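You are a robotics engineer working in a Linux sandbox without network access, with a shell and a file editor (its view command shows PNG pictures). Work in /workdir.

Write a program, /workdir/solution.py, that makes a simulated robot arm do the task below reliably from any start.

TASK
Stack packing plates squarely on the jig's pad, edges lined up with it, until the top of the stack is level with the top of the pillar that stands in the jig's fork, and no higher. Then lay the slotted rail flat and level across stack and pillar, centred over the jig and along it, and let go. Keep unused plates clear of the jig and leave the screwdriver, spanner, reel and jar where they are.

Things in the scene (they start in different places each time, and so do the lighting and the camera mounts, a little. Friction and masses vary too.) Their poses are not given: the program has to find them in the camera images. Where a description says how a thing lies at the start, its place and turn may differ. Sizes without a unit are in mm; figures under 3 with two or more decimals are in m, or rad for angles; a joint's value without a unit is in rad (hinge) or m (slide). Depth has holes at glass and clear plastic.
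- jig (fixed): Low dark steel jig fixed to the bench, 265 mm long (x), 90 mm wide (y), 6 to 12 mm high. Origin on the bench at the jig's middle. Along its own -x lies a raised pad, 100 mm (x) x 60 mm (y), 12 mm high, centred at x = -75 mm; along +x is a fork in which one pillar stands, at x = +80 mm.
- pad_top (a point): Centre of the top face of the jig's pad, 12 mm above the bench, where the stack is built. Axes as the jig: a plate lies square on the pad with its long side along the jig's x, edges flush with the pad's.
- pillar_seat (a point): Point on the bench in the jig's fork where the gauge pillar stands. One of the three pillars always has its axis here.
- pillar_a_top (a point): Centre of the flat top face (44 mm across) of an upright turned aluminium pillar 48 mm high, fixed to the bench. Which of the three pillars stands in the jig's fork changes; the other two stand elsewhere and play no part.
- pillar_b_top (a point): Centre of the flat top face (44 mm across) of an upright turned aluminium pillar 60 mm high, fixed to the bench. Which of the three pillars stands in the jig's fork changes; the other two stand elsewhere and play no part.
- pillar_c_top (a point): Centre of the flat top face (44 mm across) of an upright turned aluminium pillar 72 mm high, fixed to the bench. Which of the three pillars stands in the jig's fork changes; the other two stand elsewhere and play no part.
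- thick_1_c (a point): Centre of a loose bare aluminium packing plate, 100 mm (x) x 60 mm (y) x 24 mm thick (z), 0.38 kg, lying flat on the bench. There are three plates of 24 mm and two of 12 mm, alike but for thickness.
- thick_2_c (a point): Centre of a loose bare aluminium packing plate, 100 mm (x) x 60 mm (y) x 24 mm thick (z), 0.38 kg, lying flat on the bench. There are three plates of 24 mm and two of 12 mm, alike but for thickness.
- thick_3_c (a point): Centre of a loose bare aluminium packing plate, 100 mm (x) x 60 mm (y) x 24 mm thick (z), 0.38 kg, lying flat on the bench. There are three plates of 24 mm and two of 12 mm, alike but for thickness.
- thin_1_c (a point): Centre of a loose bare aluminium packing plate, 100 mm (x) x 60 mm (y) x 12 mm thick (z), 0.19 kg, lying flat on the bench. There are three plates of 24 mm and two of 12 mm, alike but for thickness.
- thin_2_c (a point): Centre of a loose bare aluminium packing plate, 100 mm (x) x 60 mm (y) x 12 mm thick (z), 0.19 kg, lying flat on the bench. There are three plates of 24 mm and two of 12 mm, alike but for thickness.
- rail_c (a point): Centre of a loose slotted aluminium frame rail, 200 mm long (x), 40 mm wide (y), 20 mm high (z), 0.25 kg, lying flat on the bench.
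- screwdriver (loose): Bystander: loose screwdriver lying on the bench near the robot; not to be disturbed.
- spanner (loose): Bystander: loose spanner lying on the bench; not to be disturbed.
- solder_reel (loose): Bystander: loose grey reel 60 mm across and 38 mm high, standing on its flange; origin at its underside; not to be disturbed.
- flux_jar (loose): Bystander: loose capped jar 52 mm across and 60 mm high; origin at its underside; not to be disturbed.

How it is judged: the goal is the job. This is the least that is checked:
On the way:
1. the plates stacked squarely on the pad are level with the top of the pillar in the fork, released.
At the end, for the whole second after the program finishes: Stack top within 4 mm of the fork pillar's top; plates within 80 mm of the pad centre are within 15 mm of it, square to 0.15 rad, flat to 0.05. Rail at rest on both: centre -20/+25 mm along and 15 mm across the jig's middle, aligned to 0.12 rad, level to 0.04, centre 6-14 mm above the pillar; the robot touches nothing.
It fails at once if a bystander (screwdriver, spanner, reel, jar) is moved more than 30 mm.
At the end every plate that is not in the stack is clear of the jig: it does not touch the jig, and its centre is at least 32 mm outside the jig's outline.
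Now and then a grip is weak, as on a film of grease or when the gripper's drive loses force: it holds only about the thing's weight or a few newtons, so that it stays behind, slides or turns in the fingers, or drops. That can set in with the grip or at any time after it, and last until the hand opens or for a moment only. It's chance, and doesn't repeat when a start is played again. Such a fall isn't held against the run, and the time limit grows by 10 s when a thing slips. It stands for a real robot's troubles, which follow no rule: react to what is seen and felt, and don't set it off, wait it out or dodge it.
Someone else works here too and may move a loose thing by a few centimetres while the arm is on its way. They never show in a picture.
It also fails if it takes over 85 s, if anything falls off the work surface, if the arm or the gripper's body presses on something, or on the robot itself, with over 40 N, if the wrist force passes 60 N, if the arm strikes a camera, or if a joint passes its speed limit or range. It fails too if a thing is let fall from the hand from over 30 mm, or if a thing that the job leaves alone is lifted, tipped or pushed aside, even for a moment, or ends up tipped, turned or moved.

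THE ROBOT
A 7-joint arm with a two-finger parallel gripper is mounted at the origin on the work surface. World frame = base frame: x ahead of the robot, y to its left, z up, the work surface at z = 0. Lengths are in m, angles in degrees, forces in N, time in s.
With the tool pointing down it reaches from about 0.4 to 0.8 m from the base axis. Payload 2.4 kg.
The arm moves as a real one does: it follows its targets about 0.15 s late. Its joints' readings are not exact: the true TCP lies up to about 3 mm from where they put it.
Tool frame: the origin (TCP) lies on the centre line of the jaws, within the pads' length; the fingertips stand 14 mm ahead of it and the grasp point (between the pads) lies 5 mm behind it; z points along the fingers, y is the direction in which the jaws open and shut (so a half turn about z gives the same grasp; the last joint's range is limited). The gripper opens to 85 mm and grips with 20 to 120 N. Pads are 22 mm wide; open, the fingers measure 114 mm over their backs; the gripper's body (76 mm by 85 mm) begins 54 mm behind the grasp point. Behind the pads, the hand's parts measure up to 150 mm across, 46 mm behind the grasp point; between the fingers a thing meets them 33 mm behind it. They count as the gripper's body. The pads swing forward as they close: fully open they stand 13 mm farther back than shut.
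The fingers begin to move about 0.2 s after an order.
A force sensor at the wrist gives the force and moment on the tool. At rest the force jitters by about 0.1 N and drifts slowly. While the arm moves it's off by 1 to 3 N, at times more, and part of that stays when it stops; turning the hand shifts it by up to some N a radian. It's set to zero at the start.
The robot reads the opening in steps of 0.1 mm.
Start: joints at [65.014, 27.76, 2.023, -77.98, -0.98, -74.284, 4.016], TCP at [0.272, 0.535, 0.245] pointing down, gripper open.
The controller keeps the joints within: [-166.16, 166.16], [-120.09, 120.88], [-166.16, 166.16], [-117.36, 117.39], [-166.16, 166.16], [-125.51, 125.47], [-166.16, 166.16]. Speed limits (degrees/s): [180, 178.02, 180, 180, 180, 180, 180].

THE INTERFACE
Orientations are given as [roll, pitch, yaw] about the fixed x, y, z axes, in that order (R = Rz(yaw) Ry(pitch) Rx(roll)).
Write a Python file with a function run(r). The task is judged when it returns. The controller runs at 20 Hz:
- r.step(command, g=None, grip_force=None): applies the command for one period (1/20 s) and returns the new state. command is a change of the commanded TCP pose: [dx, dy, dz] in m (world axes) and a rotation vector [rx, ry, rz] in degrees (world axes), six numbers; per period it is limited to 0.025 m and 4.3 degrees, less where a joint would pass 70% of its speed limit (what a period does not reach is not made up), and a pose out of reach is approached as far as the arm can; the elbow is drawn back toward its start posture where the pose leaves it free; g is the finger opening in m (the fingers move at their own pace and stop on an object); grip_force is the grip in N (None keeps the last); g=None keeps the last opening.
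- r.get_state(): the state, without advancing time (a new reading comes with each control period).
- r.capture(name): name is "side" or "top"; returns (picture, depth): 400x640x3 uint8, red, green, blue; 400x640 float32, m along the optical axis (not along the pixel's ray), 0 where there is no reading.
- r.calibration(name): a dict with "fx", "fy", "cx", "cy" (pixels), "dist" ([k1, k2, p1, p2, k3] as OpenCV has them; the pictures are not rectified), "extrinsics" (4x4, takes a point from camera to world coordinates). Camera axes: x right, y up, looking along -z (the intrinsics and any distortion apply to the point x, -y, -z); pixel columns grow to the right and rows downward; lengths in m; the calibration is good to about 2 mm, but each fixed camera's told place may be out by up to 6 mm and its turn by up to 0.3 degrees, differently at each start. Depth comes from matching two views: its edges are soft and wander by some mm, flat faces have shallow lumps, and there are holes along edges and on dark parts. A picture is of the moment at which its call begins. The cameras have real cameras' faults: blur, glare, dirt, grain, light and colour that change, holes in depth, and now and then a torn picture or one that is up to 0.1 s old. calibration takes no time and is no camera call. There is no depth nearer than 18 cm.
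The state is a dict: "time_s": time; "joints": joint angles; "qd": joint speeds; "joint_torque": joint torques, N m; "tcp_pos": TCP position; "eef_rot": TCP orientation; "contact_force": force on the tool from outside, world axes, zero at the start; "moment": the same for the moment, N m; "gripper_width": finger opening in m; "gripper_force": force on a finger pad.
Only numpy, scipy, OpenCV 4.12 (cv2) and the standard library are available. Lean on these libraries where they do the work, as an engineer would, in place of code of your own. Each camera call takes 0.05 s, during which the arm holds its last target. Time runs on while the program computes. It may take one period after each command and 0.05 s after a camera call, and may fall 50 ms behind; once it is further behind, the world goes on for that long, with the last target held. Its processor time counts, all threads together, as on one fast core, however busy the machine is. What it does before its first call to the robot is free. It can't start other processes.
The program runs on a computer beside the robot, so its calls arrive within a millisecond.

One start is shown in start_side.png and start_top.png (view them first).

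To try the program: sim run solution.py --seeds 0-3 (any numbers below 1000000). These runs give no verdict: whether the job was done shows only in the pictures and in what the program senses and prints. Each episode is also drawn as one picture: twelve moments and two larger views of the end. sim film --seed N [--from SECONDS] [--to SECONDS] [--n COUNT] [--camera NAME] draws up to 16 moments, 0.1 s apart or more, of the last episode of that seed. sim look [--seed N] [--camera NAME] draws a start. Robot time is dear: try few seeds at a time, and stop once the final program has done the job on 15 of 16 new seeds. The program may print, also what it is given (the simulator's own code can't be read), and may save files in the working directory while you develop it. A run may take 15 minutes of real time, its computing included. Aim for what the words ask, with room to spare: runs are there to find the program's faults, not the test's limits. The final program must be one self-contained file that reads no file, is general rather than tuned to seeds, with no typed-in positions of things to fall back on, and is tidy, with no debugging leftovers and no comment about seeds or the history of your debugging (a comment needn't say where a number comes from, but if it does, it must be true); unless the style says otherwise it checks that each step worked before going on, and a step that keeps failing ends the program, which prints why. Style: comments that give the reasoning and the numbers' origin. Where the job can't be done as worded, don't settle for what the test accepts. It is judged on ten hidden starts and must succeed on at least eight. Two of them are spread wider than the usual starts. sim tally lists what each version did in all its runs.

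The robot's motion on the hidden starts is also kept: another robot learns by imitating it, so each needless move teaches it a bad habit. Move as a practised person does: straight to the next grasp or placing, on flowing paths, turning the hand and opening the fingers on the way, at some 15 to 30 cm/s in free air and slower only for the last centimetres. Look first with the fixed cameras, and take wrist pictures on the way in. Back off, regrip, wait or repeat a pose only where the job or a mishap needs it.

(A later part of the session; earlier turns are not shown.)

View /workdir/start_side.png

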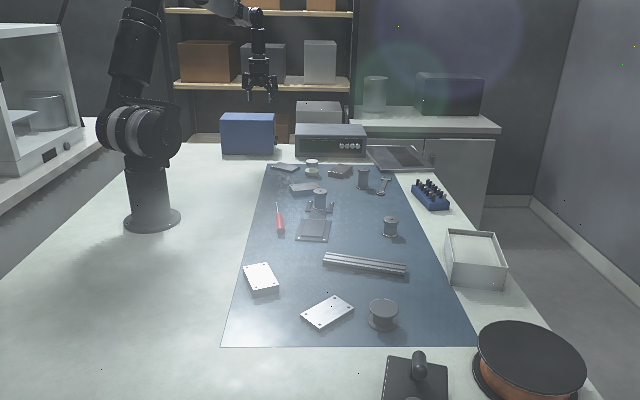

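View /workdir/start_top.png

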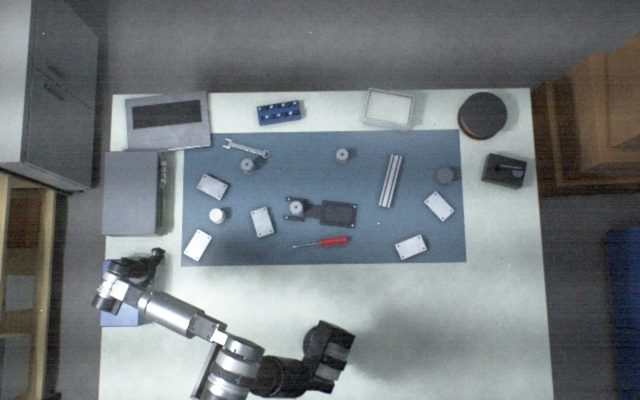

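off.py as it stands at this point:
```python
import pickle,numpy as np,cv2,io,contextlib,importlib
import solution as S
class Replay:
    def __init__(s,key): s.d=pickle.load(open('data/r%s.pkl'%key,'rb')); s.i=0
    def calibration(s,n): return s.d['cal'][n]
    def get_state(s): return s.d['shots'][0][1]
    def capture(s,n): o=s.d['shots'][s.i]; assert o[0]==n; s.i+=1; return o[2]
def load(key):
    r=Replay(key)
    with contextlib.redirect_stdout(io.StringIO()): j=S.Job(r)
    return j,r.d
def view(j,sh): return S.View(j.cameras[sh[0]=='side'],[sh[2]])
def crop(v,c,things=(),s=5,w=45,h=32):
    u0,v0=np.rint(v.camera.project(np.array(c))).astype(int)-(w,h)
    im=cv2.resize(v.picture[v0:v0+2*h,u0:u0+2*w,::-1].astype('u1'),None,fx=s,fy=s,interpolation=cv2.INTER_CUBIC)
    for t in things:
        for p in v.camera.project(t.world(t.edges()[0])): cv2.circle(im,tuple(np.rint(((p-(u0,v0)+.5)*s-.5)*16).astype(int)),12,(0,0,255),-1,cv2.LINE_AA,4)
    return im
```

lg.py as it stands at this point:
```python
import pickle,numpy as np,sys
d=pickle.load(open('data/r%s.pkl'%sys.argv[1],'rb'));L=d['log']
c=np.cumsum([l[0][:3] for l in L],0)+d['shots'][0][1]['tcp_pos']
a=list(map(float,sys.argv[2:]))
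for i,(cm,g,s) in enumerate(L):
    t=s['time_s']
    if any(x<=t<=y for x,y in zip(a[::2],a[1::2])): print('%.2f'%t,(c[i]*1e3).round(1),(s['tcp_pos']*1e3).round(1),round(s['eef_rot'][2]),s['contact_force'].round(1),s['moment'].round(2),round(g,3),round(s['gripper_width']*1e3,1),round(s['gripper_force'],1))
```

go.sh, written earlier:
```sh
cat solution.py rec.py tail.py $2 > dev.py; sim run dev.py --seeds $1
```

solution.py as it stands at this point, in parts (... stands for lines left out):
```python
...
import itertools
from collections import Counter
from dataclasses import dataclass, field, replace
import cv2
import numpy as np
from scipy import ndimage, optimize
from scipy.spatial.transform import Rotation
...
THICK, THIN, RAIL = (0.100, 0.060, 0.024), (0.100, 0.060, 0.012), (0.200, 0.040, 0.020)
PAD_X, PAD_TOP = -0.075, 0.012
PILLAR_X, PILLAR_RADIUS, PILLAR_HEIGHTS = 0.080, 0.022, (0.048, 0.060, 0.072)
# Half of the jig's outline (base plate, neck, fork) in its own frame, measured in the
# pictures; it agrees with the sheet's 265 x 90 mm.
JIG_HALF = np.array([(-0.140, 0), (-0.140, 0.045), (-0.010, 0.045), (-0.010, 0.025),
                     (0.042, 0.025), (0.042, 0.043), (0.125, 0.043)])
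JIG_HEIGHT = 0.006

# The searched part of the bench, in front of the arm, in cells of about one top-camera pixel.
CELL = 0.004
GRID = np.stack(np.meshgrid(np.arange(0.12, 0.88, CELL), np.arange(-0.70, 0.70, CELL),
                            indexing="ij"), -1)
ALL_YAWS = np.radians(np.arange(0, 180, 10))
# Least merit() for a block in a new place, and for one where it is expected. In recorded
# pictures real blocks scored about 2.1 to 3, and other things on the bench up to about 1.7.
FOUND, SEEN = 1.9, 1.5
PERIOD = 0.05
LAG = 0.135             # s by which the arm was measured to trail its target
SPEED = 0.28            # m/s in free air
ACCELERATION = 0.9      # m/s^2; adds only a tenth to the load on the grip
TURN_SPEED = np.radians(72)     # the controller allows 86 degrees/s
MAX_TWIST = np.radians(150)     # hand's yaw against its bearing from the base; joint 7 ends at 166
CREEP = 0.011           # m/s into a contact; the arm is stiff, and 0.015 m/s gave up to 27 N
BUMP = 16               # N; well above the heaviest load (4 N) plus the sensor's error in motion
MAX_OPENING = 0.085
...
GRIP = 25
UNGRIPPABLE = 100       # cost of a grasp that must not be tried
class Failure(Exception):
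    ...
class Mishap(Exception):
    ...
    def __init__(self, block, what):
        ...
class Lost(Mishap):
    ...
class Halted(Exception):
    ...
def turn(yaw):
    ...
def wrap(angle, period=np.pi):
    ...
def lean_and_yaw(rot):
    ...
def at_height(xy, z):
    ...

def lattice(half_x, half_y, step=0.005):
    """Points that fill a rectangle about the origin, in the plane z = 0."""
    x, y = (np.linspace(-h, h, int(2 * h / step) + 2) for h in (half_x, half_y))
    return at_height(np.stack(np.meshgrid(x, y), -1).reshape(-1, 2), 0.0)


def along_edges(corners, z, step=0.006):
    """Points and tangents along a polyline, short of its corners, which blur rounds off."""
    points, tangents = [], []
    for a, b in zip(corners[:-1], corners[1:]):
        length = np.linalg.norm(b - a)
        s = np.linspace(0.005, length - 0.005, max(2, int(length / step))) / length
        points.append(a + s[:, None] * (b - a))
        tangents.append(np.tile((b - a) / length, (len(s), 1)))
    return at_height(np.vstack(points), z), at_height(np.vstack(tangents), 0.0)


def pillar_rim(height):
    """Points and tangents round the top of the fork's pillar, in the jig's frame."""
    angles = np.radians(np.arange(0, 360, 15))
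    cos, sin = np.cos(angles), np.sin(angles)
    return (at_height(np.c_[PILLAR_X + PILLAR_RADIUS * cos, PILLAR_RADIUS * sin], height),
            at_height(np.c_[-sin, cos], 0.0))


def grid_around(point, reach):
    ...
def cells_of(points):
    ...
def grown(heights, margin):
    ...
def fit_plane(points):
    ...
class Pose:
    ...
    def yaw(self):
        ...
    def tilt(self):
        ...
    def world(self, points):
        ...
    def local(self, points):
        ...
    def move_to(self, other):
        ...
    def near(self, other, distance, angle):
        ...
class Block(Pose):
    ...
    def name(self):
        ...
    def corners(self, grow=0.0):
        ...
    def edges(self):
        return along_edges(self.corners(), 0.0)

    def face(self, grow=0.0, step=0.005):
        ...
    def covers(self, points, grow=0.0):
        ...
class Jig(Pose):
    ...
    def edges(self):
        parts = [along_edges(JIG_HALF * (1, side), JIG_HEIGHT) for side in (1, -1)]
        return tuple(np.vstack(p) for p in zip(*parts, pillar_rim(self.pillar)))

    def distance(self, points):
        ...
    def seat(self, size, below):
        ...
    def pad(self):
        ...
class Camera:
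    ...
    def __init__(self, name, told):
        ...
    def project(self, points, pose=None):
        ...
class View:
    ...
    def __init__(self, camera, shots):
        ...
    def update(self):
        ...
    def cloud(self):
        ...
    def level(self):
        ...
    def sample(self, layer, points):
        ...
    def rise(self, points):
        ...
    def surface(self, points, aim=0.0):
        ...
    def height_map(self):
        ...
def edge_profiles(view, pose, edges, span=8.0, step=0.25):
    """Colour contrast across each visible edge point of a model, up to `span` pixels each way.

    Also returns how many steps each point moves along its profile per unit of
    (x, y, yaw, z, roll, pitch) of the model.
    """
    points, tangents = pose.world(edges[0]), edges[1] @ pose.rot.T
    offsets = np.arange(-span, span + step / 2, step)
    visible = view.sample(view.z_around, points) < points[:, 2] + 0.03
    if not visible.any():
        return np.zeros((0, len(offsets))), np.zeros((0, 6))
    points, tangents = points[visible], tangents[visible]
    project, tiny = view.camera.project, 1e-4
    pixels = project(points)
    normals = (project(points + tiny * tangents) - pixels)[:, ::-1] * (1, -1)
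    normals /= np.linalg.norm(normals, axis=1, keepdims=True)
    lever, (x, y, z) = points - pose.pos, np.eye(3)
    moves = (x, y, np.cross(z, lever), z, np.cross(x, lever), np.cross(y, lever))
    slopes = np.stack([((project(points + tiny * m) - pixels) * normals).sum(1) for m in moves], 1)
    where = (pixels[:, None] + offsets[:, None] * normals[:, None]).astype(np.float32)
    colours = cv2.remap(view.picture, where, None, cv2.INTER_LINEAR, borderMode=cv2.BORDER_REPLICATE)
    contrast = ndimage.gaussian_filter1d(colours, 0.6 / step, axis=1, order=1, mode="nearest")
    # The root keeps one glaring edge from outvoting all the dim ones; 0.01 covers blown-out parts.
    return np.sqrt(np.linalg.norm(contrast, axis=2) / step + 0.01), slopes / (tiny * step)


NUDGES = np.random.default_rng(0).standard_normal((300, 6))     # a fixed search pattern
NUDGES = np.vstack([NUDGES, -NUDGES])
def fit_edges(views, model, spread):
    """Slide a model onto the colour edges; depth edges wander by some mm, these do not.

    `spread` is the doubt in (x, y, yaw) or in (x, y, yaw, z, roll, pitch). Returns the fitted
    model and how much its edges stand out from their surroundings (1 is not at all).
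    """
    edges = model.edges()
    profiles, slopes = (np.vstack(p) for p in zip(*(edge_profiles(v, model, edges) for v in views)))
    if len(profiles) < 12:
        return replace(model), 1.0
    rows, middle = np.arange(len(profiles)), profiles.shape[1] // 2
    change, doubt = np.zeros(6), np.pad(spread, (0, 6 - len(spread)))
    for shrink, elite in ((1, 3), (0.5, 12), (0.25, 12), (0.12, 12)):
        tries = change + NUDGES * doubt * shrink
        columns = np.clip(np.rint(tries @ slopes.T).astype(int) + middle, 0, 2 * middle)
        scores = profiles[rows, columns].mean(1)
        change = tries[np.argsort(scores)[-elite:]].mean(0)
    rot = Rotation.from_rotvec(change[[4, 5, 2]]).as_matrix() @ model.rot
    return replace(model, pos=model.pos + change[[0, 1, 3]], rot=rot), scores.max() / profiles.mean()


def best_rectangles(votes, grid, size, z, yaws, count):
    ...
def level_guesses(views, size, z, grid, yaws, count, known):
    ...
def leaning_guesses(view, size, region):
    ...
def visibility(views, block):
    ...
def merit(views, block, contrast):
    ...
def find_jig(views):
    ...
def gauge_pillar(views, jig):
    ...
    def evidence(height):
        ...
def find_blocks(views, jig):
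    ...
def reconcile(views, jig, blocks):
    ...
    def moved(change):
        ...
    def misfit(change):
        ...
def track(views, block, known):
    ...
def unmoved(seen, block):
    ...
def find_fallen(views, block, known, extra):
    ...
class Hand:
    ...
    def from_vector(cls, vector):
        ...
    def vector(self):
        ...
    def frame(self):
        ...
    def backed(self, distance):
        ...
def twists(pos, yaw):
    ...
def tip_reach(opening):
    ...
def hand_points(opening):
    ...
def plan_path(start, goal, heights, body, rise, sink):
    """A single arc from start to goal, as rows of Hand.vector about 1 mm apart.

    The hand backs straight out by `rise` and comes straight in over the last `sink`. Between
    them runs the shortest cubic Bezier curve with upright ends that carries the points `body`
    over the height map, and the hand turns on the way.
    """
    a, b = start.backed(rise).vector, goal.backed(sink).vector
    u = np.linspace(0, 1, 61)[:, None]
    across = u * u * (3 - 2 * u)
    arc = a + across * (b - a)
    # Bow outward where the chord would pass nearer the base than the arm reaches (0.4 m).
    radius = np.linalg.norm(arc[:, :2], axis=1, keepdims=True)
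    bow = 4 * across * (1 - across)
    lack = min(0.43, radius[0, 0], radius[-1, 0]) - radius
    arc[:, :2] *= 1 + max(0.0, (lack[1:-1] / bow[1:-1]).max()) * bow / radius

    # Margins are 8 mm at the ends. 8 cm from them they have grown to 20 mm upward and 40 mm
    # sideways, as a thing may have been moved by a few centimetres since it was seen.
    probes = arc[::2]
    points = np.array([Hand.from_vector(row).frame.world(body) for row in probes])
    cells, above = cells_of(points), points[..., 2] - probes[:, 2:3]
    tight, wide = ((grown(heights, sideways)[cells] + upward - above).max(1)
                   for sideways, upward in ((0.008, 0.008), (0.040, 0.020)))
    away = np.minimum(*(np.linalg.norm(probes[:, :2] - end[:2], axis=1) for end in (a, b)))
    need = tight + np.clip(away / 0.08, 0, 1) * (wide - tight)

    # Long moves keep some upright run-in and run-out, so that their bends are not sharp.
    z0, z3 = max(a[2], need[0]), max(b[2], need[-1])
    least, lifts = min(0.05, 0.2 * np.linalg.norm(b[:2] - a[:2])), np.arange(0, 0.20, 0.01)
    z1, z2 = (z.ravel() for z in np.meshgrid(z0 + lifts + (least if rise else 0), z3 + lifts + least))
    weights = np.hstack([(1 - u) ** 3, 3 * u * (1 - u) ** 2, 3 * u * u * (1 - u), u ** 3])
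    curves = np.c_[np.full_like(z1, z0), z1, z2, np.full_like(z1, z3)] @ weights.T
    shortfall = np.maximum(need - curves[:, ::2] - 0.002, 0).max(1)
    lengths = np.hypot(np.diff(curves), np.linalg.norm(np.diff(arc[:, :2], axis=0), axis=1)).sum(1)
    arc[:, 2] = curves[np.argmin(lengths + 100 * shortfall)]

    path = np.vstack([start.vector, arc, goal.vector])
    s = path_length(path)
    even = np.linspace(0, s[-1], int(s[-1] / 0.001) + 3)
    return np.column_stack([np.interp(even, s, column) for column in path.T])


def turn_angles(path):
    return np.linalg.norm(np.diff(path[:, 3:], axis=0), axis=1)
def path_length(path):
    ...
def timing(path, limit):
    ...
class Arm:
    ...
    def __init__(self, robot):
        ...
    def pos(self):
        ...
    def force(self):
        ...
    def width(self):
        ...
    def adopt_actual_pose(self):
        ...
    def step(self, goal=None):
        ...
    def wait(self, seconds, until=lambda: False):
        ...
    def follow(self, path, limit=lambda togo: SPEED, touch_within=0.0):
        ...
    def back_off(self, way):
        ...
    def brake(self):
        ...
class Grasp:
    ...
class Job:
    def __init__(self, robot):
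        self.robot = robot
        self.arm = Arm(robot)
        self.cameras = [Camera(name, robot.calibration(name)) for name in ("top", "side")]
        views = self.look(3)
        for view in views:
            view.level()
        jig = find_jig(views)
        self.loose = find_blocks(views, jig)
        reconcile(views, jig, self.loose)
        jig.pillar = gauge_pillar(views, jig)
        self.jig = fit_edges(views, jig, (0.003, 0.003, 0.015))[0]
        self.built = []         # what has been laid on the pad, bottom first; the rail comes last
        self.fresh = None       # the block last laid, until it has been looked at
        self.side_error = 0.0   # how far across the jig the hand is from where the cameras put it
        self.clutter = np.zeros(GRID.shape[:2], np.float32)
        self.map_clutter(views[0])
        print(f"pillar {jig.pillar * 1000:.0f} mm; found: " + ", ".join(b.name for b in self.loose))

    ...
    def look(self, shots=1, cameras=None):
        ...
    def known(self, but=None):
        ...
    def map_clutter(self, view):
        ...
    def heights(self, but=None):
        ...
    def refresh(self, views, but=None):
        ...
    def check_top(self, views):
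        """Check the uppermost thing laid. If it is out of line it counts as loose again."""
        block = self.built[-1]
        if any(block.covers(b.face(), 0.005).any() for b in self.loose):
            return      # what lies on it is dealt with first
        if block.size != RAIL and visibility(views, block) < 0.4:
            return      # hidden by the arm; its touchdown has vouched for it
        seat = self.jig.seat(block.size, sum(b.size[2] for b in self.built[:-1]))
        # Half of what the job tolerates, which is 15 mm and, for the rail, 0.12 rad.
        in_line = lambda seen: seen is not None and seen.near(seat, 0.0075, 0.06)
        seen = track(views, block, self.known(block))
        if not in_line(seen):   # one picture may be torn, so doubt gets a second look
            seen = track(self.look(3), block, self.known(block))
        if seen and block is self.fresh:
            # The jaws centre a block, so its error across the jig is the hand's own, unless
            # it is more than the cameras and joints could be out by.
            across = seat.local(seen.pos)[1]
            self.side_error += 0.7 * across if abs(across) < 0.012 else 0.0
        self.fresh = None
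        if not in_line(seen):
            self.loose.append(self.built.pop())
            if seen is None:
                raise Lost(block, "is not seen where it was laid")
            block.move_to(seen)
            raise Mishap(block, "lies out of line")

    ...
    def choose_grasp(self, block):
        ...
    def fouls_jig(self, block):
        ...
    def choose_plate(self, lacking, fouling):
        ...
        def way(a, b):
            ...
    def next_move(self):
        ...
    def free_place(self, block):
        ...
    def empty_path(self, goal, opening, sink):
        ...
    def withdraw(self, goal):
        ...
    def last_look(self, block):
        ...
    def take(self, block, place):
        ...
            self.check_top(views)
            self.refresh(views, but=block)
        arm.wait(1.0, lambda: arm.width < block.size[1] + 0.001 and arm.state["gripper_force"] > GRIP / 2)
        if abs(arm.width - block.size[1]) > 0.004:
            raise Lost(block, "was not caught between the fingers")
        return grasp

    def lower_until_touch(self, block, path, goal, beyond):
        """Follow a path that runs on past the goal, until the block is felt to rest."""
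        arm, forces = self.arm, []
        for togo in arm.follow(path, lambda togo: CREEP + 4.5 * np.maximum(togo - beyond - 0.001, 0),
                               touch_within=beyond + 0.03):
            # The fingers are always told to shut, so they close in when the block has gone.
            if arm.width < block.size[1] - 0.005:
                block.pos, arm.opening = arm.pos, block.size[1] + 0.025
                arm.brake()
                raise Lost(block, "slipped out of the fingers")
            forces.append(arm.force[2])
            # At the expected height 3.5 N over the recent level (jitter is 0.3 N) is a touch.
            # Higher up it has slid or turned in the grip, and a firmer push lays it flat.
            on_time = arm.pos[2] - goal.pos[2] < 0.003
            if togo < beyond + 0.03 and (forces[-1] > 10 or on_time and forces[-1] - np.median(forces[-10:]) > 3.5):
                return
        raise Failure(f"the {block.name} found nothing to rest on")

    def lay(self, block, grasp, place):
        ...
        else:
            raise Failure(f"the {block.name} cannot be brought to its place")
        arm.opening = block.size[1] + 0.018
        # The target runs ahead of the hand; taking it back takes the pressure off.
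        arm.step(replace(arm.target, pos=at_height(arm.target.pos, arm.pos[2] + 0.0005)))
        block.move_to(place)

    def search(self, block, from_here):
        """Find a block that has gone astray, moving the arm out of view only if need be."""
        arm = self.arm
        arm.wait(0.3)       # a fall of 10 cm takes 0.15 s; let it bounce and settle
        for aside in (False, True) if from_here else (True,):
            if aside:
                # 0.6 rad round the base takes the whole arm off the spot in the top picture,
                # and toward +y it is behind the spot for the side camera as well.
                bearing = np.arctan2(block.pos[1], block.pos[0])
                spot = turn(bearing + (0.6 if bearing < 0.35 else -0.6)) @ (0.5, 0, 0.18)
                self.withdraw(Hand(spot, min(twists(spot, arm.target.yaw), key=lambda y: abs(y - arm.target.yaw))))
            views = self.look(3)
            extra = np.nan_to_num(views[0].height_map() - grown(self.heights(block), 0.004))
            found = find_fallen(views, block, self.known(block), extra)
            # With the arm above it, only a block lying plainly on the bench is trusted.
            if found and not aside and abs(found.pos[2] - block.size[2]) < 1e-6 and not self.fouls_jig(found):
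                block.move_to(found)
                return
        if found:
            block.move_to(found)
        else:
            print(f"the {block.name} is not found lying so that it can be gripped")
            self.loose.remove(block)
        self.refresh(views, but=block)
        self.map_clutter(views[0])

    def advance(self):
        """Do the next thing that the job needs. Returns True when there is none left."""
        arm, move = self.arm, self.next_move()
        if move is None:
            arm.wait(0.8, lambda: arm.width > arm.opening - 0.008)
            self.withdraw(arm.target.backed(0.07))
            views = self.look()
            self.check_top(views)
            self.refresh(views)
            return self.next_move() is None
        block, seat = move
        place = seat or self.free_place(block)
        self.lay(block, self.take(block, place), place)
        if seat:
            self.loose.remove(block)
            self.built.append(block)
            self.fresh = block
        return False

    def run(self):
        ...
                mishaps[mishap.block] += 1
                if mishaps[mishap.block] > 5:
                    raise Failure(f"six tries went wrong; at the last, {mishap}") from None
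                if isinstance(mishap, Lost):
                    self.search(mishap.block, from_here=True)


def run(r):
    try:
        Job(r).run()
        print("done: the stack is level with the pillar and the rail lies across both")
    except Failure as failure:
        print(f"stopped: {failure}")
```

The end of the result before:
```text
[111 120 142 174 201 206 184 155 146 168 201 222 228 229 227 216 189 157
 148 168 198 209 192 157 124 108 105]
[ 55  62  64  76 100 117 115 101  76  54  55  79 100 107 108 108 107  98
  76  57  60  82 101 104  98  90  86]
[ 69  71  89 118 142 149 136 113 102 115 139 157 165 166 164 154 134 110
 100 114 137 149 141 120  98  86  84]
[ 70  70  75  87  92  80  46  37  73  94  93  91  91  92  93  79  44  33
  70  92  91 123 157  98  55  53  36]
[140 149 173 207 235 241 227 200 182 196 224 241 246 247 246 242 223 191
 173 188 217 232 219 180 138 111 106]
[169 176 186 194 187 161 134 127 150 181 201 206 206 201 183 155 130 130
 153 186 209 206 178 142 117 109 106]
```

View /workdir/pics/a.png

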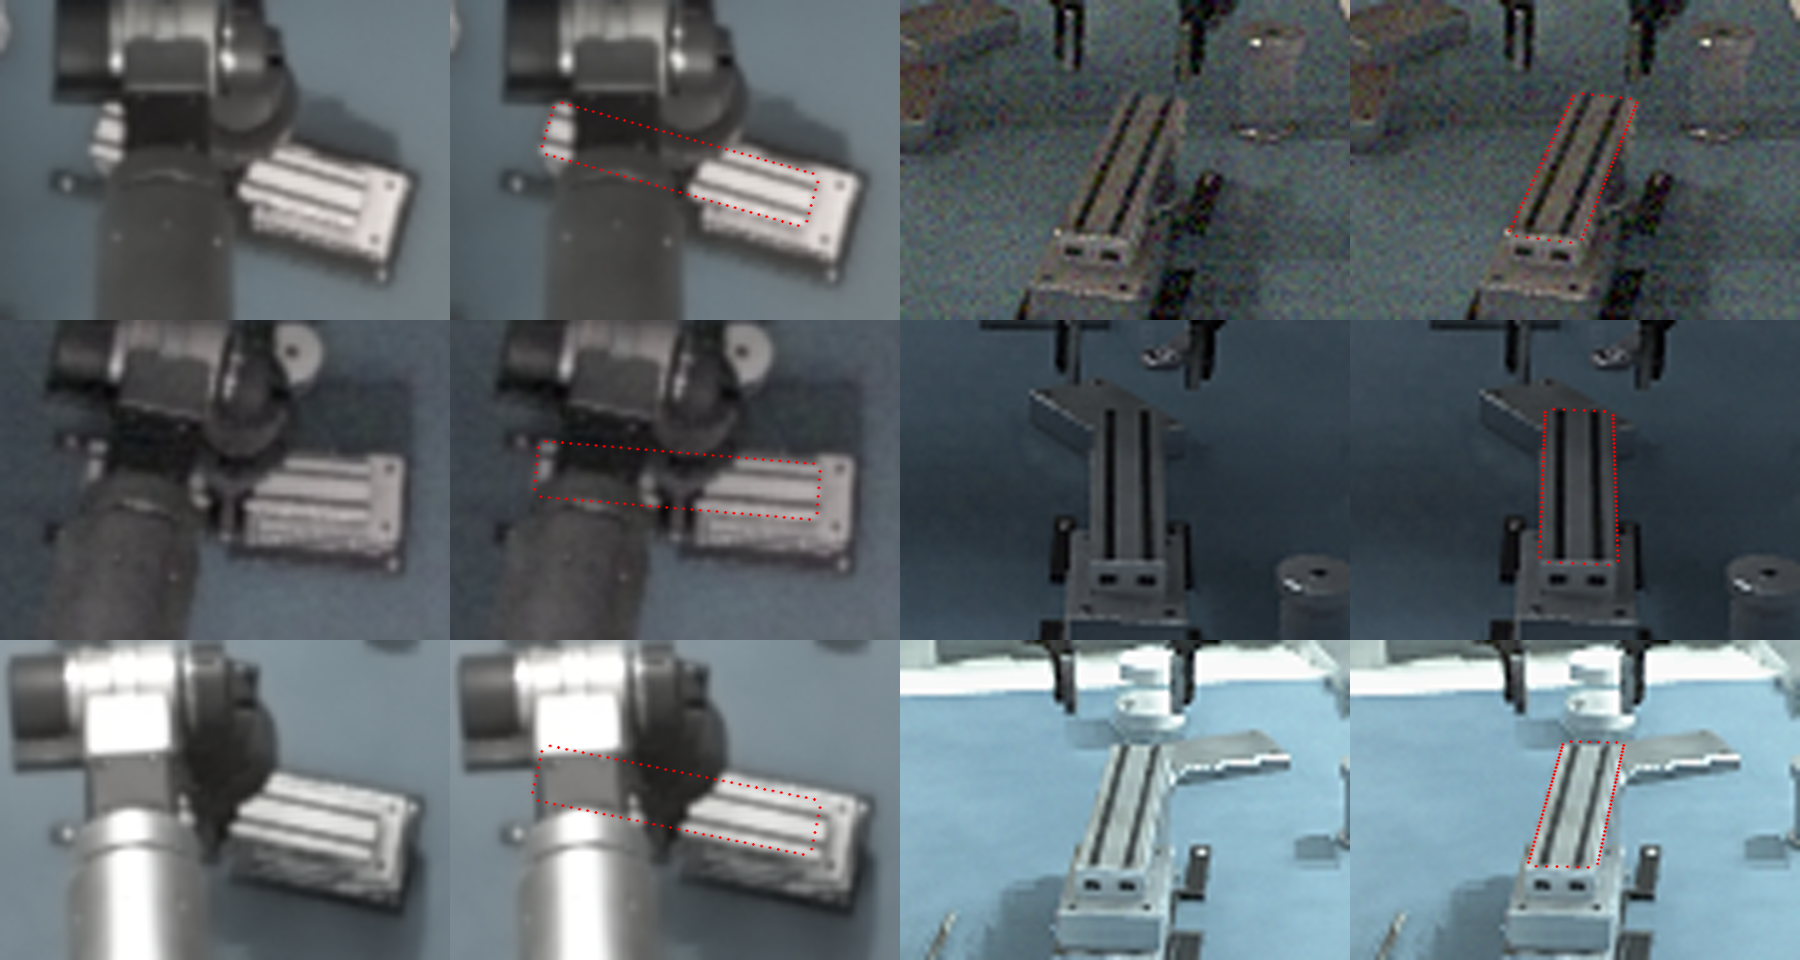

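```bash
cd /workdir; cat > ed.py <<'E'
def edit(pairs,f='solution.py'):
    s=open(f).read()
    for a,b in pairs:
        assert s.count(a)==1,(s.count(a),a)
        s=s.replace(a,b)
    open(f,'w').write(s)
E
cat > e1.py <<'E'
from ed import edit
edit([
('''JIG_HEIGHT = 0.006
''','''JIG_HEIGHT = 0.006
SLOT_Y = 0.010          # the rail's two dark slots lie this far from its centre line in the pictures
'''),
('''def along_edges(corners, z, step=0.006):
    """Points and tangents along a polyline, short of its corners, which blur rounds off."""''',
'''def along_edges(corners, z, slot=False, step=0.006):
    """Points, tangents and slot flags along a polyline, short of its corners (blur rounds them)."""'''),
('''    return at_height(np.vstack(points), z), at_height(np.vstack(tangents), 0.0)
''','''    points, tangents = np.vstack(points), np.vstack(tangents)
    return at_height(points, z), at_height(tangents, 0.0), np.full(len(points), slot)


def joined(parts):
    return tuple(np.concatenate(arrays) for arrays in zip(*parts))
'''),
('''"""Points and tangents round the top of the fork's pillar, in the jig's frame."""''','''"""As along_edges, round the top of the fork's pillar, in the jig's frame."""'''),
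('''            at_height(np.c_[-sin, cos], 0.0))''','''            at_height(np.c_[-sin, cos], 0.0), np.full(len(angles), False))'''),
('''        return along_edges(self.corners(), 0.0)
''','''        parts = [along_edges(self.corners(), 0.0)]
        if self.size == RAIL:   # its slots show better than its outline, and would be taken for it
            parts += [along_edges(np.array([(-RAIL[0] / 2, y), (RAIL[0] / 2, y)]), 0.0, slot=True)
                      for y in (SLOT_Y, -SLOT_Y)]
        return joined(parts)
'''),
('''        return tuple(np.vstack(p) for p in zip(*parts, pillar_rim(self.pillar)))''','''        return joined(parts + [pillar_rim(self.pillar)])'''),
('''    points, tangents = points[visible], tangents[visible]
''','''    points, tangents, slots = points[visible], tangents[visible], edges[2][visible]
'''),
('''    contrast = ndimage.gaussian_filter1d(colours, 0.6 / step, axis=1, order=1, mode="nearest")
''','''    slope = ndimage.gaussian_filter1d(colours, 0.6 / step, axis=1, order=1, mode="nearest") / step
    contrast = np.linalg.norm(slope, axis=2)
    # A slot is a dark line: there it is the dip in brightness that counts, not its slope.
    contrast[slots] = np.maximum(np.gradient(slope[slots].sum(2), step, axis=1), 0)
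'''),
('''np.sqrt(np.linalg.norm(contrast, axis=2) / step + 0.01)''','''np.sqrt(contrast + 0.01)'''),
('''    profiles, slopes = (np.vstack(p) for p in zip(*(edge_profiles(v, model, edges) for v in views)))''',
'''    profiles, slopes = joined(edge_profiles(view, model, edges) for view in views)'''),
('''    path = np.vstack([start.vector, arc, goal.vector])
    s = path_length(path)
''','''    return resampled(np.vstack([start.vector, arc, goal.vector]))


def resampled(path):
    s = path_length(path)
'''),
('''        self.fresh = None       # the block last laid, until it has been looked at
''',''),
('''        if seen and block is self.fresh:
            # The jaws centre a block, so its error across the jig is the hand's own, unless
            # it is more than the cameras and joints could be out by.
            across = seat.local(seen.pos)[1]
            self.side_error += 0.7 * across if abs(across) < 0.012 else 0.0
        self.fresh = None
''',''),
('''            self.fresh = block
''',''),
])
s=open('solution.py').read()
a=s.index("    def lower_until_touch"); b=s.index("    def search(")
s=s[:a]+'''    def misalignment(self, block, offset, place):
        """How far the held block is from being right above its place, seen from both cameras.

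        This takes in the joints' errors and the cameras' alike. The slanting side view needs
        the block's height, which the arm supplies. Zero if the block is not clearly seen.
        """
        views = self.look()
        self.arm.state = self.robot.get_state()
        rot = turn(self.arm.target.yaw)
        seen, contrast = fit_edges(views, Block(self.arm.pos - rot @ offset, rot, block.size), (0.003, 0.003, 0.01))
        error = at_height(seen.pos - place.pos, 0.0)
        return error if merit(views, seen, contrast) > SEEN and np.linalg.norm(error) < 0.014 else np.zeros(3)

    def lower(self, block, path, goal):
        """Follow a path that runs on past the goal until the block is felt to rest.

        Yields the commanded height above the goal along the path after each period.
        """
        arm, forces = self.arm, []
        for togo in arm.follow(path, lambda togo: CREEP + 4.5 * np.maximum(togo - OVERRUN - 0.001, 0),
                               touch_within=OVERRUN + 0.03):
            # The fingers are always told to shut, so they close in when the block has gone.
            if arm.width < block.size[1] - 0.005:
                block.pos, arm.opening = arm.pos, block.size[1] + 0.025
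                arm.brake()
                raise Lost(block, "slipped out of the fingers")
            forces.append(arm.force[2])
            # At the expected height 3.5 N over the recent level (jitter is 0.3 N) is a touch.
            # Higher up it has slid or turned in the grip, and a firmer push lays it flat.
            on_time = arm.pos[2] - goal.pos[2] < 0.003
            if togo < OVERRUN + 0.03 and (forces[-1] > 10 or on_time and forces[-1] - np.median(forces[-10:]) > 3.5):
                return
            yield togo - OVERRUN
        raise Failure(f"the {block.name} found nothing to rest on")

    def carry(self, block, offset, place, goal, rise):
        """Bring the held block down on its place, lining it up in the last millimetres."""
        arm, looked = self.arm, False
        underside = lattice(block.size[0] / 2, block.size[1] / 2, 0.008) - offset - (0, 0, block.size[2])
        body = np.vstack([hand_points(block.size[1]), underside])
        path = plan_path(arm.target, goal.backed(-OVERRUN), self.heights(block), body, rise, OVERRUN + rise + 0.002)
        for height in self.lower(block, path, goal):
            # By now the hand is so slow that a picture 0.1 s old is only about 2 mm out.
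            if not looked and height < 0.0045:
                looked = True
                if np.linalg.norm(self.misalignment(block, offset, place)) > 0.003:
                    break
        else:
            return
        error = self.misalignment(block, offset, place)     # again, now that the hand is at rest
        # The jaws centre every block, so the error across the jig will be the same next time.
        self.side_error += error @ self.jig.rot[:, 1] * (abs(wrap(place.yaw - self.jig.yaw)) < 1e-6)
        goal = replace(goal, pos=at_height(arm.pos - error, goal.pos[2]))
        over = replace(goal, pos=at_height(goal.pos, arm.target.pos[2]))
        for _ in self.lower(block, resampled(np.array([h.vector for h in (arm.target, over, goal.backed(-OVERRUN))])), goal):
            pass

    def lay(self, block, grasp, place):
        """Carry the held block to its place, feel it touch down and start to let go."""
        arm = self.arm
        offset = arm.target.frame.rot.T @ block.rot @ grasp.offset  # the frames may be a half turn apart
        yaw = min(twists(place.pos, place.yaw), key=lambda y: abs(y - arm.target.yaw))
        goal = Hand(place.pos + turn(yaw) @ offset - self.side_error * self.jig.rot[:, 1], yaw)
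        for rise in (0.010, 0.030, 0.050):      # after a halt, go higher
            try:
                self.carry(block, offset, place, goal, rise)
                break
            except Halted as why:
                print(f"carrying the {block.name}, the hand {why}")
        else:
            raise Failure(f"the {block.name} cannot be brought to its place")
        arm.opening = block.size[1] + 0.018
        # The target runs ahead of the hand; taking it back takes the pressure off.
        arm.step(replace(arm.target, pos=at_height(arm.target.pos, arm.pos[2] + 0.0005)))
        block.move_to(place)

'''+s[b:]
s=s.replace('''BUMP = 16 ''','''OVERRUN = 0.010         # a lowering path runs this far past its goal, so that the touch ends it
BUMP = 16 ''')
open('solution.py','w').write(s)
t=open('tail.py').read()
a=t.index('_lo=Job');b=t.index('def run(r)')
t=t[:a]+'''_ca=Job.carry
def _l(s,b,o,p,g,r):
    _ca(s,b,o,p,g,r); e=(s.arm.pos-g.pos)*1e3
    if abs(e[2])>1.5: print('  ',_t(),'touch',e.round(1),s.arm.force.round(1))
Job.carry=_l
_mi=Job.misalignment; _fe=fit_edges; _V=[]
def fit_edges(v,m,sp): _V[:]=[v,m,sp]; return _fe(v,m,sp)
def _m(s,b,o,p):
    _M.clear(); e=_mi(s,b,o,p); v,m,sp=_V
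    print('  ',_t(),'align',_M,((e@p.rot)[:2]*1e3).round(1),'top/side',*[(p.local(_fe([x],m,sp)[0].pos)[:2]*1e3).round(1) for x in v],'vis %.2f'%visibility(v[:1],m)); return e
Job.misalignment=_m
'''+t[b:]
open('tail.py','w').write(t)
E
python3 e1.py; cat > a3.py <<'E'
from off import *
import glob
for f in sorted(glob.glob('data/r*.pkl')):
    k=f[6:12]; j,d=load(k); vs=[view(j,s) for s in d['shots'][-2:]]
    seat=j.jig.seat(S.RAIL,j.jig.pillar-.012); o=S.track(vs,seat,[])
    rail=[b for b in j.loose if b.size==S.RAIL][0]
    print(k,o and (seat.local(o.pos)*1e3).round(1),round(S.merit(vs,*S.fit_edges(vs,seat,(.002,.002,.02))),2),[S.fit_edges([v],seat,(.002,.002,.02))[1].round(2) for v in vs[1:]],[S.fit_edges([view(j,d['shots'][i])],rail,(.002,.002,.02))[1].round(2) for i in (0,3)])
E
python3 a3.py; sh go.sh 6-7
```

```text
196018 [-3.9  0.9  0. ] 2.82 [np.float32(2.58)] [np.float32(2.7), np.float32(2.26)]
199222 [ 0.3 -1.2  0. ] 2.87 [np.float32(2.49)] [np.float32(2.6), np.float32(2.52)]
200278 [-1.8  0.5  0. ] 2.83 [np.float32(2.33)] [np.float32(2.72), np.float32(2.17)]
209175 [2.6 0.6 0. ] 2.78 [np.float32(2.66)] [np.float32(2.53), np.float32(2.82)]
209588 [ 0.1 -0.   0. ] 2.92 [np.float32(2.8)] [np.float32(2.62), np.float32(2.95)]
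210651 [1.2 0.6 0. ] 2.89 [np.float32(2.83)] [np.float32(2.5), np.float32(2.58)]
216728 [-1.5 -2.6  0. ] 2.81 [np.float32(2.7)] [np.float32(2.57), np.float32(2.59)]
223681 [-0.3  0.6  0. ] 2.87 [np.float32(2.66)] [np.float32(2.44), np.float32(2.85)]
231175 [ 2.3 -0.1  0. ] 2.78 [np.float32(2.6)] [np.float32(2.64), np.float32(2.68)]
236342 [1.5 0.6 0. ] 2.86 [np.float32(2.61)] [np.float32(2.62), np.float32(2.4)]
seed 6: ran (24.05 s, 0.75 s of it while the program computed)
  peaks (forces smoothed over 0.04 s; joint_speed as a share of its limit): {'wrist_N': 10.33, 'joint_speed': 0.48}
  printed:
      merits [2.82, 2.72, 2.72, 2.62, 2.46, 2.46, 1.64, 1.6]
    pillar 72 mm; found: thick plate, thick plate, rail, thick plate, thin plate, thin plate
      jig [ 0.562 -0.097  0.   ] 86
        2.72 track thin plate 1 [1.9, 1.82] (array([-0.2, -3.1]), np.float64(-0.5))
        3.42 took thin plate [0.439 0.188 0.012] cost 0.0 
        5.67 align [2.32] [8.5 2.5] top/side [ 0.5 -0.4] [8.6 2.5] vis 0.06
        5.77 align [2.44] [6.2 2.3] top/side [ 0.7 -0.7] [7.4 2.4] vis 0.10
        8.87 CHECK thin plate [2.71, 2.71] (array([-0.2, -0.3]), np.float64(-0.6))
        9.12 took thick plate [ 0.423 -0.479  0.024] cost 0.0 
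       11.07 align [2.46] [-0.1  0.5] top/side [ 0.4 -2.2] [-0.3  0.3] vis 0.08
       13.62 CHECK thick plate [2.68, 2.7] (array([-0.9,  0.4]), np.float64(0.4))
       13.89 took thick plate [ 0.389 -0.291  0.024] cost 0.0 
       15.44 align [2.22] [1.2 1.2] top/side [ 0.2 -2.9] [3.  1.2] vis 0.09
       18.99 CHECK thick plate [2.43, 2.43] (array([ 0. , -0.4]), np.float64(0.5))
       19.24 took rail [ 0.54 -0.36  0.02] cost 0.0 
       21.09 align [2.34] [0.2 0.1] top/side [ 0.7 -2. ] [-1.6  0.1] vis 0.28
       22.64 CHECK rail [2.9, 2.91] (array([2.2, 0.2]), np.float64(0.1))
    done: the stack is level with the pillar and the rail lies across both
    key 236342
seed 7: stopped at 25.68 s: the program stopped with an error, or used up its computing time (25.68 s, 0.88 s of it while the program computed)
  peaks (forces smoothed over 0.04 s; joint_speed as a share of its limit): {'wrist_N': 12.02, 'joint_speed': 0.46}
  printed:
    Traceback (most recent call last):
      File "/workdir/dev.py", line 1213, in run
        finally: r.save()
                 ~~~~~~^^
      File "/workdir/dev.py", line 1173, in save
        pickle.dump(dict(log=s.log,shots=s.shots,cal=s.cal),open('data/r%s.pkl'%k,'wb'))
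        ~~~~~~~~~~~^^^^^^^^^^^^^^^^^^^^^^^^^^^^^^^^^^^^^^^^^^^^^^^^^^^^^^^^^^^^^^^^^^^^^
    OSError: [Errno 27] File too large
      merits [2.79, 2.73, 2.68, 2.67, 2.61, 2.59, 1.99, 1.84]
    pillar 72 mm; found: thick plate, thin plate, rail, thick plate, thick plate, thin plate
      jig [0.518 0.05  0.   ] 80
        2.99 took thin plate [0.329 0.301 0.012] cost 0.0 
        5.19 align [2.47] [2.2 6.9] top/side [1.9 6.7] [2.6 6.9] vis 0.10
        5.29 align [2.59] [1.1 6.3] top/side [ 0.9 -0.3] [0.2 6.3] vis 0.10
        8.54 CHECK thin plate [2.41, 2.4] (array([ 1.8, -1.3]), np.float64(0.1))
        8.82 took thick plate [ 0.468 -0.186  0.024] cost 0.0 
    9.4 s: the thick plate slipped out of the fingers
      fallen [2.82, 0.71] (array([ 0.471, -0.176,  0.024]), 145, 0)
       11.09 CHECK thin plate [2.47, 2.47] (array([ 1.7, -1.3]), np.float64(0.0))
       11.38 took thick plate [ 0.471 -0.176  0.024] cost 0.0 
       12.93 align [2.42] [-5.4  1.7] top/side [-5.9  0.4] [-2.5  3.3] vis 0.11
       13.03 align [2.24] [-5.5  3.3] top/side [-5.5  1.4] [-5.2  3.3] vis 0.11
       13.32 touch [1.9 3.4 2.9] [-2.5 -2.6  1.7]
       16.43 CHECK thick plate [2.62, 2.63] (array([ 1.2, -4.8]), np.float64(0.0))
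       16.68 took thick plate [0.46  0.301 0.024] cost 0.0 
       18.73 align [2.34] [ 3.3 -1.4] top/side [  1.5 -10.1] [ 7.4 -1.6] vis 0.11
       18.83 align [2.2] [ 3.4 -1.1] top/side [0.6 1.9] [ 4.9 -1.6] vis 0.15
       21.88 CHECK thick plate [2.61, 2.54] (array([ 5.4, -2.7]), np.float64(-0.4))
       22.13 took rail [ 0.651 -0.154  0.02 ] cost 0.0 
       24.13 align [2.45] [-2.5 -1.3] top/side [-4.5 -3. ] [ 3.6 -0.8] vis 0.33
       25.68 CHECK rail [2.74, 2.77] (array([-4.2, -1.7]), np.float64(0.1))
    done: the stack is level with the pillar and the rail lies across both
    key 196018
seed 6 drawn, picture: /workdir/pics/film_17_6.png
seed 7 drawn, picture: /workdir/pics/film_17_7.png
2 run
```

```bash
cd /workdir; python3 - <<'E'
s=open('rec.py').read()
s=s.replace("shots=s.shots,","shots=[(n,st,(o[0],np.rint(o[1]*1e4).clip(0,65535).astype('u2'))) for n,st,o in s.shots[:48]],")
open('rec.py','w').write(s)
s=open('off.py').read()
s=s.replace("; s.i=0","; s.i=0; s.d['shots']=[(n,st,(o[0],o[1] if o[1].dtype=='f4' else o[1].astype('f4')/1e4)) for n,st,o in s.d['shots']]")
open('off.py','w').write(s)
E
ulimit -f; ls -la data | head -8; sh go.sh 7
```

```text
unlimited
total 436776
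drwxr-xr-x 2 agent agent     4096 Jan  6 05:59 .
drwxr-xr-x 4 agent agent     4096 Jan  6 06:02 ..
-rw-r--r-- 1 agent agent 21506606 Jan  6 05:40 p0_223681.pkl
-rw-r--r-- 1 agent agent 21506606 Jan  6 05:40 p1_199222.pkl
-rw-r--r-- 1 agent agent 21506606 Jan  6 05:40 p2_216728.pkl
-rw-r--r-- 1 agent agent 21506606 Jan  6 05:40 p3_210651.pkl
-rw-r--r-- 1 agent agent 67108864 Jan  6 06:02 r196018.pkl
seed 7: ran (33.93 s, 0.83 s of it while the program computed)
  peaks (forces smoothed over 0.04 s; joint_speed as a share of its limit): {'wrist_N': 25.17, 'joint_speed': 0.47}
  printed:
      merits [2.79, 2.73, 2.68, 2.67, 2.61, 2.59, 1.99, 1.84]
    pillar 72 mm; found: thick plate, thin plate, rail, thick plate, thick plate, thin plate
      jig [0.518 0.05  0.   ] 80
        2.96 took thin plate [0.329 0.301 0.012] cost 0.0 
    3.4 s: the thin plate slipped out of the fingers
      fallen [2.85, 1.69] (array([0.316, 0.3  , 0.012]), 89, 0)
        5.26 took thin plate [0.316 0.3   0.012] cost 0.0 
        7.46 align [2.56] [2.6 5.6] top/side [ 1.2 -0.2] [4.5 5.5] vis 0.11
        7.56 align [2.58] [2.5 6.3] top/side [2.4 8.1] [6.5 6.4] vis 0.12
       10.86 CHECK thin plate [2.66, 2.63] (array([ 1.1, -1.6]), np.float64(-0.0))
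       11.13 took thick plate [ 0.468 -0.186  0.024] cost 0.0 
       12.73 align [2.37] [-3.2  0.4] top/side [-5.8 -0.2] [-1.8  3.7] vis 0.12
       12.83 align [2.46] [-4.9  3.3] top/side [ 0.4 -6.3] [-3.8  3.2] vis 0.10
       16.58 CHECK thick plate [2.75, 2.75] (array([-0.4, -3.9]), np.float64(0.2))
       16.84 took thick plate [0.46  0.301 0.024] cost 0.0 
       18.89 align [2.2] [ 4.8 -1. ] top/side [-1.9 -4.9] [ 7.  -2.1] vis 0.17
       18.99 align [2.18] [1.6 0.5] top/side [-1.7  1.6] [5.8 0.4] vis 0.13
       21.99 CHECK thick plate [2.64, 2.6] (array([ 6.8, -5.5]), np.float64(-1.2))
       22.29 CHECK thick plate [2.58, 2.56] (array([ 6.8, -5.9]), np.float64(-1.2))
    21.9 s: the thick plate lies out of line
       25.19 took thick plate [ 0.512 -0.019  0.072] cost 0.0 
       25.79 align [2.38] [ 2.  -3.3] top/side [ 1.1 -4.5] [ 3.7 -3.6] vis 0.12
       25.89 align [2.28] [ 1.  -2.5] top/side [ 1.  -4.2] [ 1.2 -2.4] vis 0.13
       26.24 touch [-2.3  0.3  1.6] [-3.5 -0.8  3.7]
       28.79 CHECK thick plate [2.53, 2.52] (array([ 1.2, -2. ]), np.float64(0.0))
       29.04 took rail [ 0.651 -0.154  0.02 ] cost 0.0 
       31.04 align [2.49] [-2.7 -1.2] top/side [-6.  -2.4] [-2.7 -1.2] vis 0.34
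       31.39 touch [0.8 0.3 2.1] [-6.5  0.6 24.4]
       32.54 CHECK rail [2.73, 2.7] (array([-4.2, -1.5]), np.float64(0.3))
    done: the stack is level with the pillar and the rail lies across both
    key 196018
seed 7 drawn, picture: /workdir/pics/film_18_7.png
1 run
```

```bash
cd /workdir; cat > a4.py <<'E'
from off import *
import sys
j,d=load(sys.argv[1]); sh=d['shots']; rows=[]
for i in range(6,len(sh)-1):
    st=sh[i+1][1]; p=st['tcp_pos']; pad=j.jig.pad()
    if sh[i][0]=='top' and sh[i+1][0]=='side' and np.linalg.norm(p[:2]-pad.pos[:2])<.02 and st['gripper_width']<.062:
        size=S.THIN if len(rows)<2 else S.THICK; off=S.tip_reach(.06)-size[2]+.003
        b=S.Block(np.r_[pad.pos[:2],p[2]-off],pad.rot,size); vs=[view(j,s) for s in sh[i:i+2]]
        f=S.fit_edges(vs,b,(.003,.003,.01))[0]; print(st['time_s'],(pad.local(p)*1e3).round(1),(b.local(f.pos)*1e3).round(1))
        rows.append(np.hstack([cv2.convertScaleAbs(crop(v,b.pos,t,s=8,w=28,h=20),alpha=1) for v in vs for t in ([],[f])]))
cv2.imwrite('pics/a.png',np.vstack(rows[1::2]))
E
python3 a4.py 196018; python3 lg.py 196018 30.7 31.7
```

View /workdir/pics/a.png

```text
7.4083 [ 1.  -0.4 20.4] [2.2 5.4 0. ]
7.5083 [ 1.  -0.1 17.6] [1.9 6.5 0. ]
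12.6833 [ 0.6 -6.6 32.7] [-6.  0.  0.]
12.7833 [ 0.6 -6.2 29.7] [-6.   2.6  0. ]
18.8417 [  0.3 -10.8  56. ] [ 1.1 -1.9  0. ]
18.9417 [  0.1 -10.2  53.1] [1.2 0.4 0. ]
25.7417 [  0.5 -11.3  55.2] [ 0.3 -4.1  0. ]
25.8417 [  0.4 -10.6  52.5] [-0.  -2.1  0. ]
30.74 [525.8  48.3  98.4] [530.4  45.1 112. ] -97 [-3.  -0.9 -1.5] [ 0.04  0.08 -0.03] 0.0 39.4 26.3
30.79 [525.8  48.3  95.8] [528.9  47.5 108.4] -98 [-2.2 -0.8 -2.3] [ 0.06  0.07 -0.02] 0.0 39.4 26.3
30.84 [525.8  48.3  93.7] [528.1  48.2 105. ] -99 [-2.  -1.7 -1.9] [ 0.02  0.07 -0.03] 0.0 39.4 26.3
30.89 [525.8  48.3  92.1] [527.6  48.1 101.8] -99 [-1.9 -1.9 -2.2] [-0.05  0.04 -0.04] 0.0 39.4 26.3
30.94 [525.8  48.3  90.8] [527.2  48.5  98.7] -100 [-2.  -1.8 -2.6] [-0.01  0.05 -0.02] 0.0 39.4 26.3
31.09 [525.8  48.3  89.7] [526.3  49.1  92.8] -100 [-1.9 -1.1  0.4] [-0.23  0.12 -0.03] 0.0 39.4 26.6
31.14 [525.8  48.3  88.9] [526.5  48.8  92.3] -100 [-2.1 -1.   1.7] [-0.27  0.19 -0.06] 0.0 39.4 26.7
31.19 [525.8  48.3  88.2] [526.7  48.6  91.7] -100 [-1.9 -1.4  1.5] [-0.3   0.16 -0.06] 0.0 39.4 26.7
31.24 [525.8  48.3  87.6] [526.7  48.5  91. ] -100 [-2.1 -1.   1.8] [-0.32  0.17 -0.04] 0.0 39.4 26.7
31.29 [525.8  48.3  87.1] [526.7  48.5  90.1] -100 [-1.7 -0.8  1.9] [-0.31  0.1  -0.01] 0.0 39.4 26.7
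31.34 [525.8  48.3  86.5] [526.6  48.5  89.2] -100 [-1.7 -0.9  2.3] [-0.3   0.1   0.01] 0.0 39.4 26.8
31.39 [525.8  48.3  86. ] [526.6  48.5  89.1] -100 [-6.5  0.6 24.4] [ 0.01  1.16 -0.06] 0.0 39.4 29.3
31.44 [525.8  48.3  89.6] [526.8  48.5  89.1] -100 [-6.9  0.7 28.3] [ 0.06  1.26 -0.07] 0.058 39.4 29.8
31.49 [525.8  48.3  89.6] [526.9  48.4  89.2] -100 [-4.4 -0.6 13.4] [-0.17  0.78 -0.07] 0.058 39.4 28.1
31.54 [525.8  48.3  89.6] [526.9  48.4  89.2] -100 [-1.1 -0.8  5.7] [-0.24  0.07 -0.04] 0.058 39.4 27.2
31.59 [525.8  48.3  89.6] [526.8  48.4  89.2] -100 [-1.2 -1.2  3.3] [-0.3  0.   0. ] 0.058 39.4 26.9
31.64 [525.8  48.3  89.6] [526.5  48.5  89. ] -100 [-2.1 -1.4  0.6] [-0.04  0.04 -0.04] 0.058 45.3 0.0
31.69 [525.8  48.3  89.6] [526.1  48.4  88.8] -100 [-2.2 -1.4  0.3] [-0.03  0.04 -0.06] 0.058 52.5 0.0
```

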